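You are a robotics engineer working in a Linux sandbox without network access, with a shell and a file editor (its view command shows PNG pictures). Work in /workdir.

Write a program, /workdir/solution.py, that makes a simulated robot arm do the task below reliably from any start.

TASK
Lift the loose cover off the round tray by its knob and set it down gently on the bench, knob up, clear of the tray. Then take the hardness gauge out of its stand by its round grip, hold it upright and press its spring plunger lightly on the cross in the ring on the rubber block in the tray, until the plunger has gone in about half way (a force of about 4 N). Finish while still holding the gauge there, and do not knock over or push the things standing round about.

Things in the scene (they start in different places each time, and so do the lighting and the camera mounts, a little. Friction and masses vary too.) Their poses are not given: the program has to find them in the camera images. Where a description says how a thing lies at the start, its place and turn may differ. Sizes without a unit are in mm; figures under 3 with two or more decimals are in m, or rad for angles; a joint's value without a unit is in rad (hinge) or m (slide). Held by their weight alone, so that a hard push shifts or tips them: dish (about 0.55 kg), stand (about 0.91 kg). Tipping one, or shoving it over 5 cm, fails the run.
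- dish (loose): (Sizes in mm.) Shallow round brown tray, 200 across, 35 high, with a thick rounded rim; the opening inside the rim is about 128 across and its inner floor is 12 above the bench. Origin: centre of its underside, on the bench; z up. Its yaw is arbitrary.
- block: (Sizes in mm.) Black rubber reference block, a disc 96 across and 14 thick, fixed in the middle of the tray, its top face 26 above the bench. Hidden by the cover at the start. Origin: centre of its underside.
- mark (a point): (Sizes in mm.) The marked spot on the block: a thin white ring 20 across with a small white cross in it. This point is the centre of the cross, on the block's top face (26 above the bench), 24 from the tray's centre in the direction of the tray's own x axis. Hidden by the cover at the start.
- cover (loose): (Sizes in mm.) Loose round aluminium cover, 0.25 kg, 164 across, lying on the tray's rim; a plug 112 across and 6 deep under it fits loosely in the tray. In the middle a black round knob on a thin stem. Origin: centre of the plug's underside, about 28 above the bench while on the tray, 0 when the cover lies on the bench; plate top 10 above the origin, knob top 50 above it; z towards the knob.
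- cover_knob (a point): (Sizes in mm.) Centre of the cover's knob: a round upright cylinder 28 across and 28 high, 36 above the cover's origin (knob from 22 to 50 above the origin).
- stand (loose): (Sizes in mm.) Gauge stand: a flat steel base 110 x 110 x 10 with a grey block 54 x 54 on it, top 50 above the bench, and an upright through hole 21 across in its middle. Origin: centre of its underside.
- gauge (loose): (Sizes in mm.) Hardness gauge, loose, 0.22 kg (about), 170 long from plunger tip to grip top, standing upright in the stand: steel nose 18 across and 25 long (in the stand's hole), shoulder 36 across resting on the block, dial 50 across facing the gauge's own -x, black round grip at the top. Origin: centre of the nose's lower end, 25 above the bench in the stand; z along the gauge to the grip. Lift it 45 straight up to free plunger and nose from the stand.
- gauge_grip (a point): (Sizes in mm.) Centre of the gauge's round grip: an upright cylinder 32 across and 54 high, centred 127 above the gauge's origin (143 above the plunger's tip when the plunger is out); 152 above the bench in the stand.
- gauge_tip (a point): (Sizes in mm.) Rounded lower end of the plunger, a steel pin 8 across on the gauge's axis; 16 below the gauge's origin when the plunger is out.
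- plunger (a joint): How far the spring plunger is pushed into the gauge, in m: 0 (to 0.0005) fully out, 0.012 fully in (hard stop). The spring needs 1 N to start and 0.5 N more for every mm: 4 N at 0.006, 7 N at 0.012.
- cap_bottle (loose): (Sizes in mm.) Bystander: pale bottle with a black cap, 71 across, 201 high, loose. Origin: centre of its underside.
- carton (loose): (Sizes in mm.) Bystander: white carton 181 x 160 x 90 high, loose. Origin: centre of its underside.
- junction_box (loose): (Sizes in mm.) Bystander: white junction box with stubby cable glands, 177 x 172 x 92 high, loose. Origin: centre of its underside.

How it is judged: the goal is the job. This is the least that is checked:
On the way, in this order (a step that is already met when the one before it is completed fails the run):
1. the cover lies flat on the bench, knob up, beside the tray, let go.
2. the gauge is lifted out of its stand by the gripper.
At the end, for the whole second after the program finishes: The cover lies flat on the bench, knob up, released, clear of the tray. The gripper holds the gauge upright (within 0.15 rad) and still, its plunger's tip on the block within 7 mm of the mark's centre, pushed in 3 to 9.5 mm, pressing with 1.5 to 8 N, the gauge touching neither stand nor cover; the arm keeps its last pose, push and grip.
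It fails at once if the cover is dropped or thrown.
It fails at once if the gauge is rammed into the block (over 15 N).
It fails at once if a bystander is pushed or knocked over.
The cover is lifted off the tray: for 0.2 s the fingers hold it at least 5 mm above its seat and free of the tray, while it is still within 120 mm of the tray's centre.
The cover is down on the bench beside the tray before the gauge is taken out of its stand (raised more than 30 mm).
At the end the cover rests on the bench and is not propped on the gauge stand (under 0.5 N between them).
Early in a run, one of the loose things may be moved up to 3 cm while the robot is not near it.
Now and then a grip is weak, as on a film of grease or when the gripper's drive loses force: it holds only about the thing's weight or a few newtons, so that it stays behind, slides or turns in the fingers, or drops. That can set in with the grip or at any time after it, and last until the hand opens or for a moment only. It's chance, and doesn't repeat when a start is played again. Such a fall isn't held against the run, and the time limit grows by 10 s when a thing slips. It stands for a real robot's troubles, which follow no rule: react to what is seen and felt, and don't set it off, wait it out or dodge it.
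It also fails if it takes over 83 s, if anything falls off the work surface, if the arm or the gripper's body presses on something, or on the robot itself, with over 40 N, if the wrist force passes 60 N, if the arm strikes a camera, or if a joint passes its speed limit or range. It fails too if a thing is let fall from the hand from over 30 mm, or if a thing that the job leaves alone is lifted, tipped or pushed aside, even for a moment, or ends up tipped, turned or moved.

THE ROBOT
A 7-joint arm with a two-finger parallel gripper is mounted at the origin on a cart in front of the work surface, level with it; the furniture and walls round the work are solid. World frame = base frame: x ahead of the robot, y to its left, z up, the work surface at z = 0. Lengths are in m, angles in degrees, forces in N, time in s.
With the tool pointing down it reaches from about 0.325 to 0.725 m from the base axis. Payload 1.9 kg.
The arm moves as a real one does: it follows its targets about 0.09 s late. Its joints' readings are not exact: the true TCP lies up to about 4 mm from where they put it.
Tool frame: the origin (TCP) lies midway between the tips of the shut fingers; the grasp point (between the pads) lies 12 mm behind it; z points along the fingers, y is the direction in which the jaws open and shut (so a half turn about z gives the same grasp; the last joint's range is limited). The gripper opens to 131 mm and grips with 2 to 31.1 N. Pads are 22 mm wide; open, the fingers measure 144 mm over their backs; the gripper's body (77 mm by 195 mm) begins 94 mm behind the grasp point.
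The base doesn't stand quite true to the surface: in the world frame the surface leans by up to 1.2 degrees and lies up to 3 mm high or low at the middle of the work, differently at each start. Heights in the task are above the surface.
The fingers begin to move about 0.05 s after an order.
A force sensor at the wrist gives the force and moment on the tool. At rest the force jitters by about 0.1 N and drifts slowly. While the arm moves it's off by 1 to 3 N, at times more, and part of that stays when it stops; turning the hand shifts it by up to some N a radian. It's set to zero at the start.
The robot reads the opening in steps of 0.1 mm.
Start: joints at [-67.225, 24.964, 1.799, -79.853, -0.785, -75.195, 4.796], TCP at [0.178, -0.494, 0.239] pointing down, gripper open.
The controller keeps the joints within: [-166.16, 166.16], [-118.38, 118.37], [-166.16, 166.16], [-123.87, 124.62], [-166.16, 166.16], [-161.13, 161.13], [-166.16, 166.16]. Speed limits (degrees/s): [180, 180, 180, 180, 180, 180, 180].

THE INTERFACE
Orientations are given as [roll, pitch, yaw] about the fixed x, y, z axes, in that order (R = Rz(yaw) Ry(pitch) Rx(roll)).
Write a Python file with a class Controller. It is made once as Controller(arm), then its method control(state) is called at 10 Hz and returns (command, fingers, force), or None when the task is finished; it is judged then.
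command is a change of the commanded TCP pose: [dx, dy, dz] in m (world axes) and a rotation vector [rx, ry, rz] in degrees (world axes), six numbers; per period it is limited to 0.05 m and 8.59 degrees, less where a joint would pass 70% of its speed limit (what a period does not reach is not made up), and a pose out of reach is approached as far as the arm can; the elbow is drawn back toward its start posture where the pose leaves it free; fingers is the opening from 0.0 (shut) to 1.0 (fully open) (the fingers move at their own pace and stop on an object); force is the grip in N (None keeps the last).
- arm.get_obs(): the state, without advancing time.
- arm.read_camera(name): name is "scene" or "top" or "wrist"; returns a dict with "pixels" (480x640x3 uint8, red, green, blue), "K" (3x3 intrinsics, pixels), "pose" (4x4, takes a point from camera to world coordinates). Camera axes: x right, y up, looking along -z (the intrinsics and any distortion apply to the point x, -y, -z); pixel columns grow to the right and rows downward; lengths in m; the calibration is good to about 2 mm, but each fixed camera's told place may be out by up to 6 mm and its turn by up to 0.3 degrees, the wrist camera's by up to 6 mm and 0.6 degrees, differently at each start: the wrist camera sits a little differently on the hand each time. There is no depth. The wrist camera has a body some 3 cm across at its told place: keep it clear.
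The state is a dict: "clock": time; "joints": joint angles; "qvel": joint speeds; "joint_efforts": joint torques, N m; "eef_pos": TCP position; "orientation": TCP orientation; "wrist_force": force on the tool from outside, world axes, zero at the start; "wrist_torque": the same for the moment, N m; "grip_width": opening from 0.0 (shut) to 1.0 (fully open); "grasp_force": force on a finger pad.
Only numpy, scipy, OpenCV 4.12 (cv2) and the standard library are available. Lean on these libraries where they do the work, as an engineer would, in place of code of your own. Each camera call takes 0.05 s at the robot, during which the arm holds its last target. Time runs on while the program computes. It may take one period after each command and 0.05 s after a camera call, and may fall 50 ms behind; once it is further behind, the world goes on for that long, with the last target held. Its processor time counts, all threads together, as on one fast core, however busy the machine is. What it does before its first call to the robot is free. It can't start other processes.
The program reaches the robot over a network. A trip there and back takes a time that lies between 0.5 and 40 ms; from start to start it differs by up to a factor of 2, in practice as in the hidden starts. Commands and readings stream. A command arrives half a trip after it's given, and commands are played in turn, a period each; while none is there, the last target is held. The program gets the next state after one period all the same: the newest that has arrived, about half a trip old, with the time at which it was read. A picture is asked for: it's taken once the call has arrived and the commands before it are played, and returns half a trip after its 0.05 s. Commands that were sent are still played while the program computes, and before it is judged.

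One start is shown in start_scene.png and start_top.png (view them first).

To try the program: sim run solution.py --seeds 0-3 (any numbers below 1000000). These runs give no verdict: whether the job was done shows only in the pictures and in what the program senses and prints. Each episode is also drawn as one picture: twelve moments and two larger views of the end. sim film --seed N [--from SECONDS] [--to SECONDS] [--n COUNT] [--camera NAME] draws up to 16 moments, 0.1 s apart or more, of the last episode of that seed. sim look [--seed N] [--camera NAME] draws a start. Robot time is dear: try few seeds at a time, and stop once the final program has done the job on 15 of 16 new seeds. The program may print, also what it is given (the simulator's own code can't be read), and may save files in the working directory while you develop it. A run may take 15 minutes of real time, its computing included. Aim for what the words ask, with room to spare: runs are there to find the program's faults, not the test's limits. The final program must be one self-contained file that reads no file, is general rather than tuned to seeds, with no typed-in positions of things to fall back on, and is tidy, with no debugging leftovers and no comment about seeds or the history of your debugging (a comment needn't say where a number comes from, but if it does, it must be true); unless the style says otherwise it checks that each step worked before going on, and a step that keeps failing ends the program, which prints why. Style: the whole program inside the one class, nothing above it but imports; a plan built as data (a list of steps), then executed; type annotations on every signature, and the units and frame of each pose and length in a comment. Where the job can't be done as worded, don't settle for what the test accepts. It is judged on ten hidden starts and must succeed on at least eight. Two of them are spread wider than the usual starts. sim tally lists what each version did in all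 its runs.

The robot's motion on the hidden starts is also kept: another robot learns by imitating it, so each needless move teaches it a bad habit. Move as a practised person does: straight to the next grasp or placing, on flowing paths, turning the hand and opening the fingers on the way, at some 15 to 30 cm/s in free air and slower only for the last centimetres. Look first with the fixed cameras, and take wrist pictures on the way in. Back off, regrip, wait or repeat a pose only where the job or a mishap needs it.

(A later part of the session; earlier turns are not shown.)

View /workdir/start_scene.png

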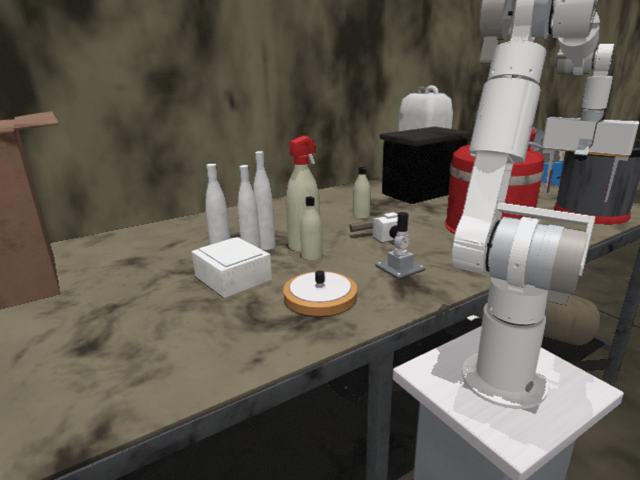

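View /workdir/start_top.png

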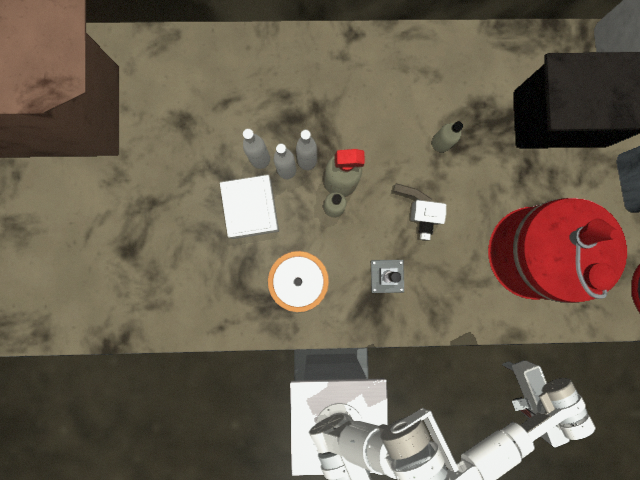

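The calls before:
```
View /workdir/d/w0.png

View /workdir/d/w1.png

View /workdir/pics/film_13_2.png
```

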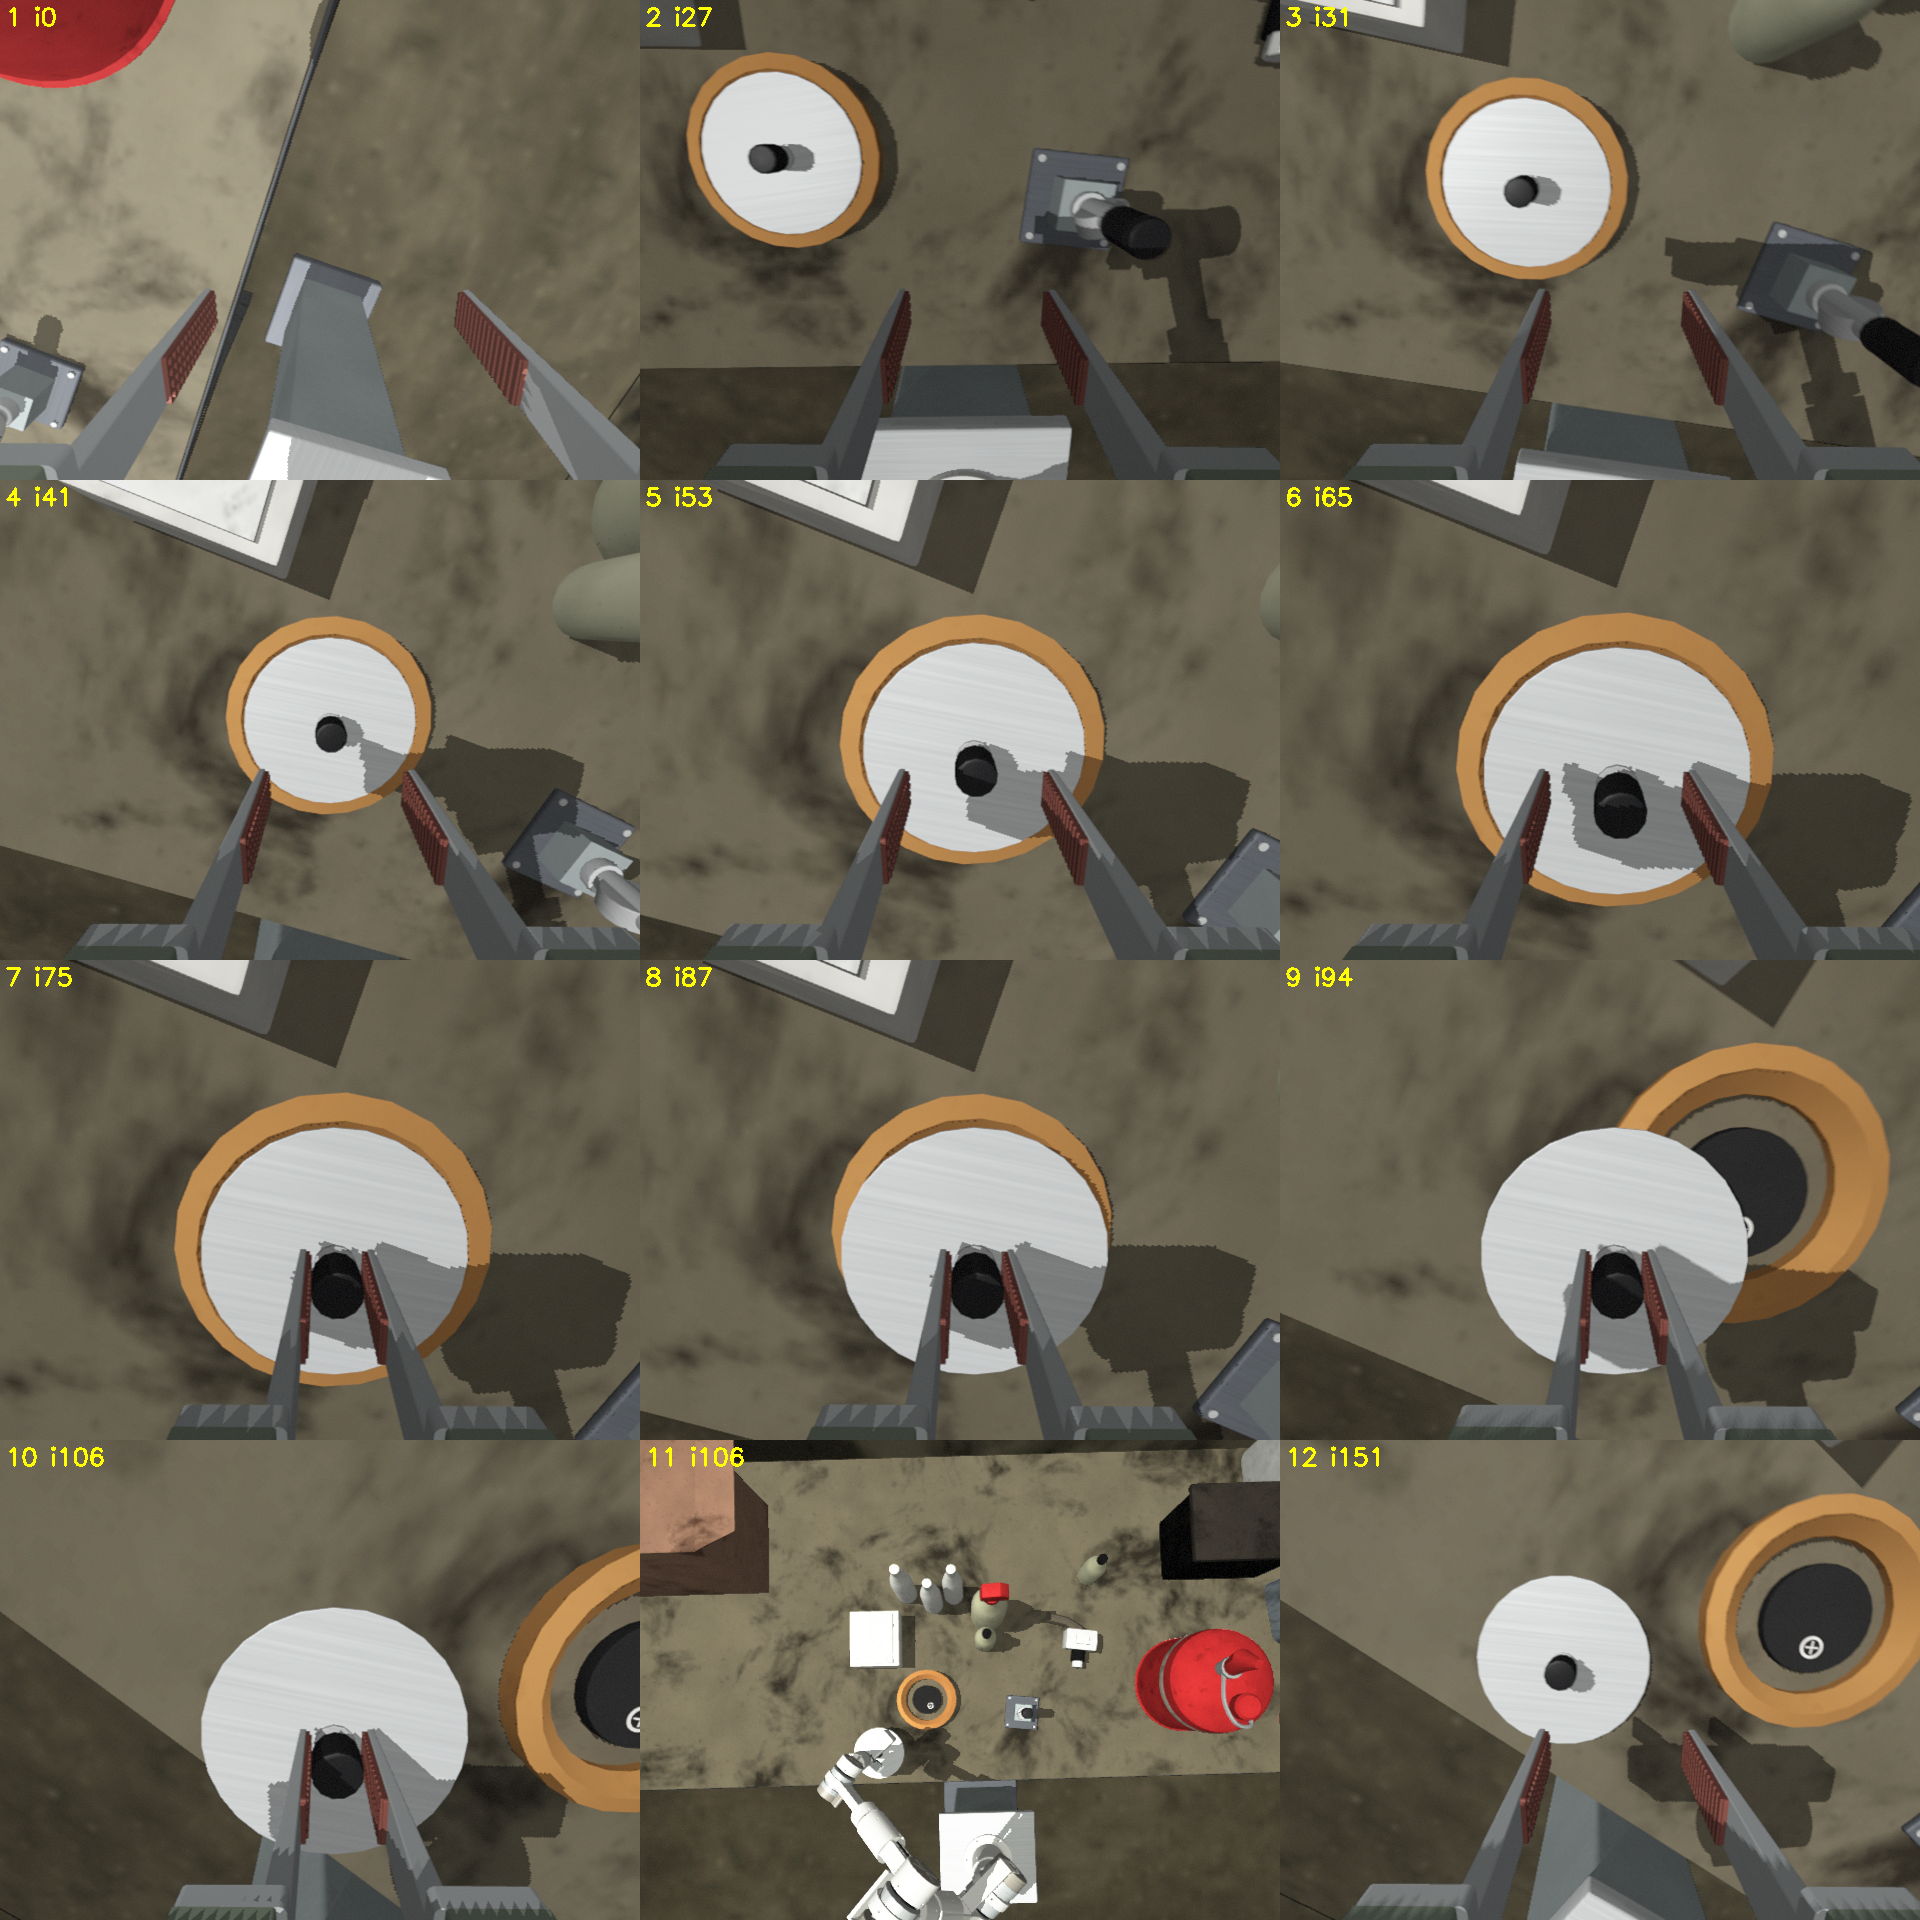

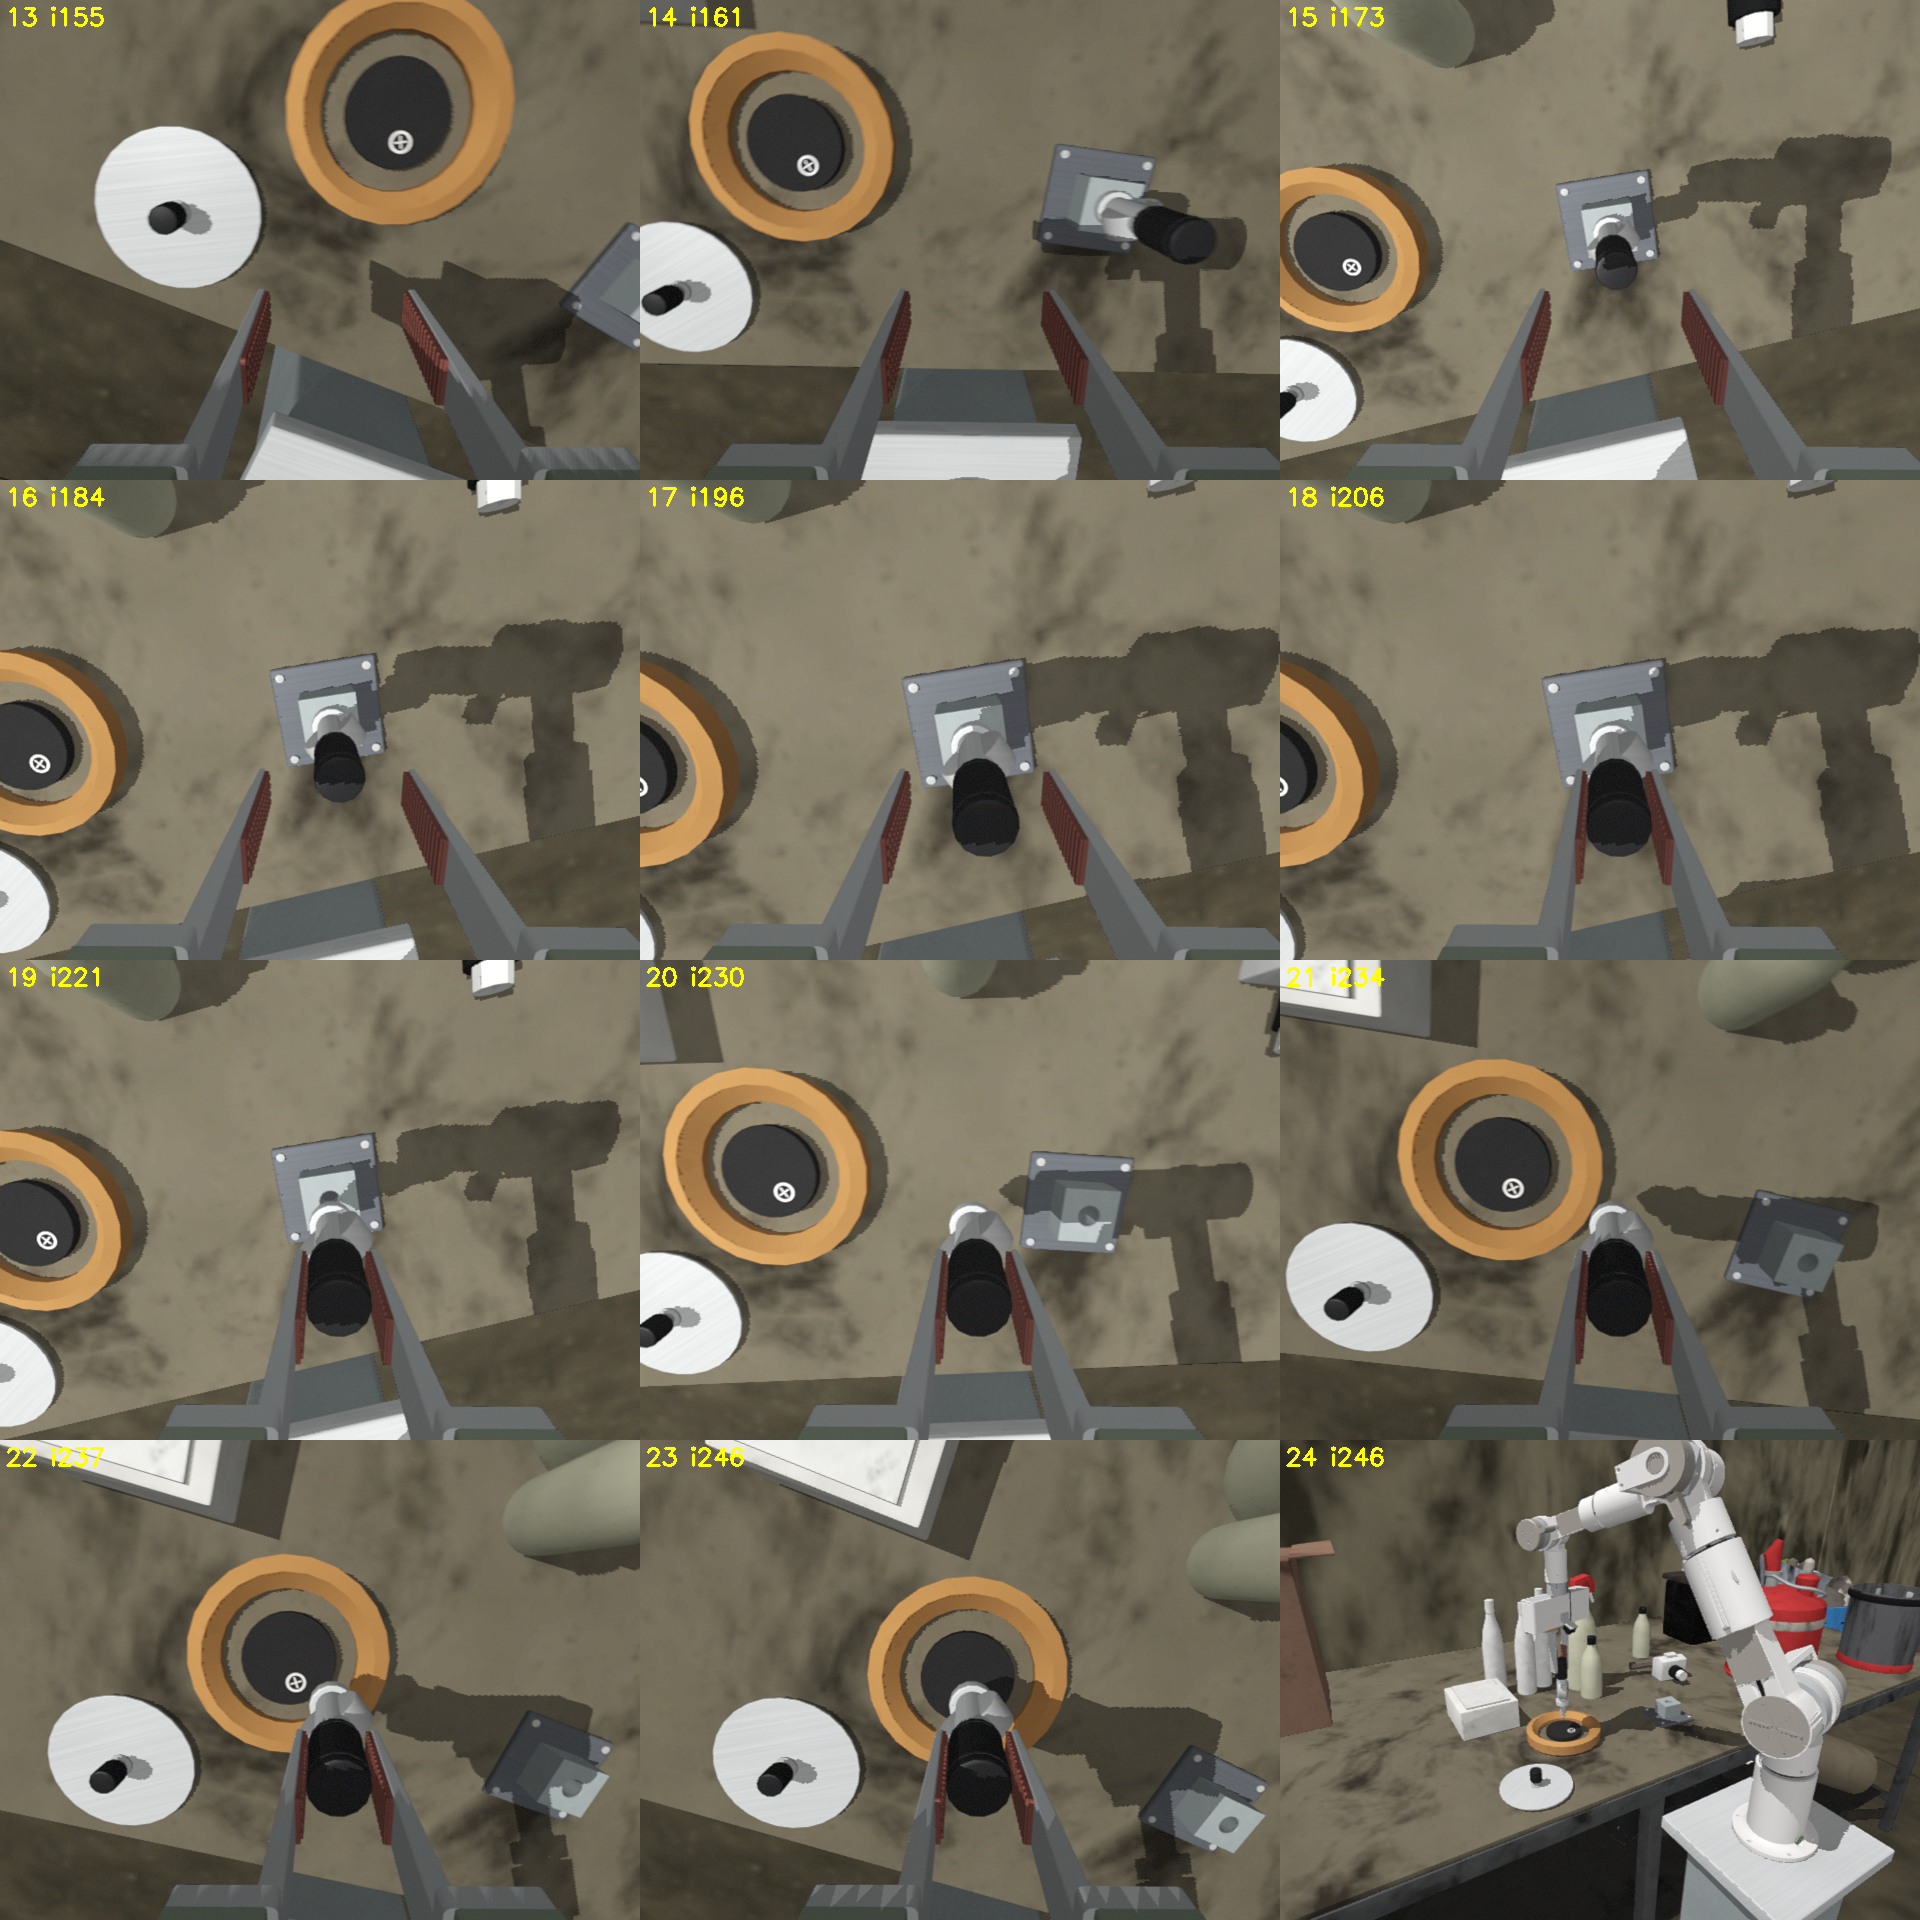

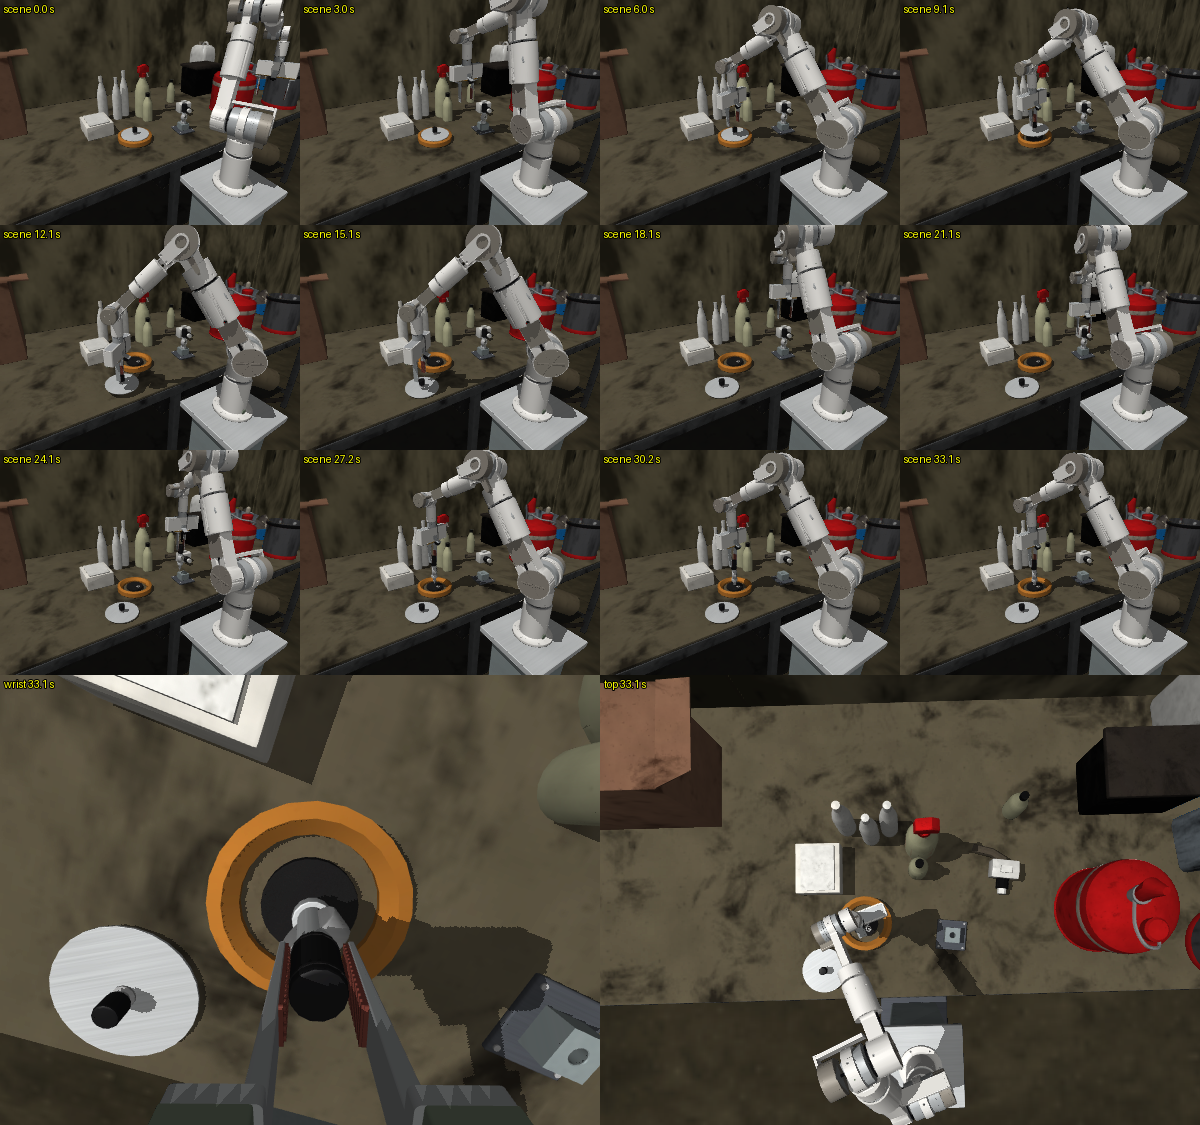

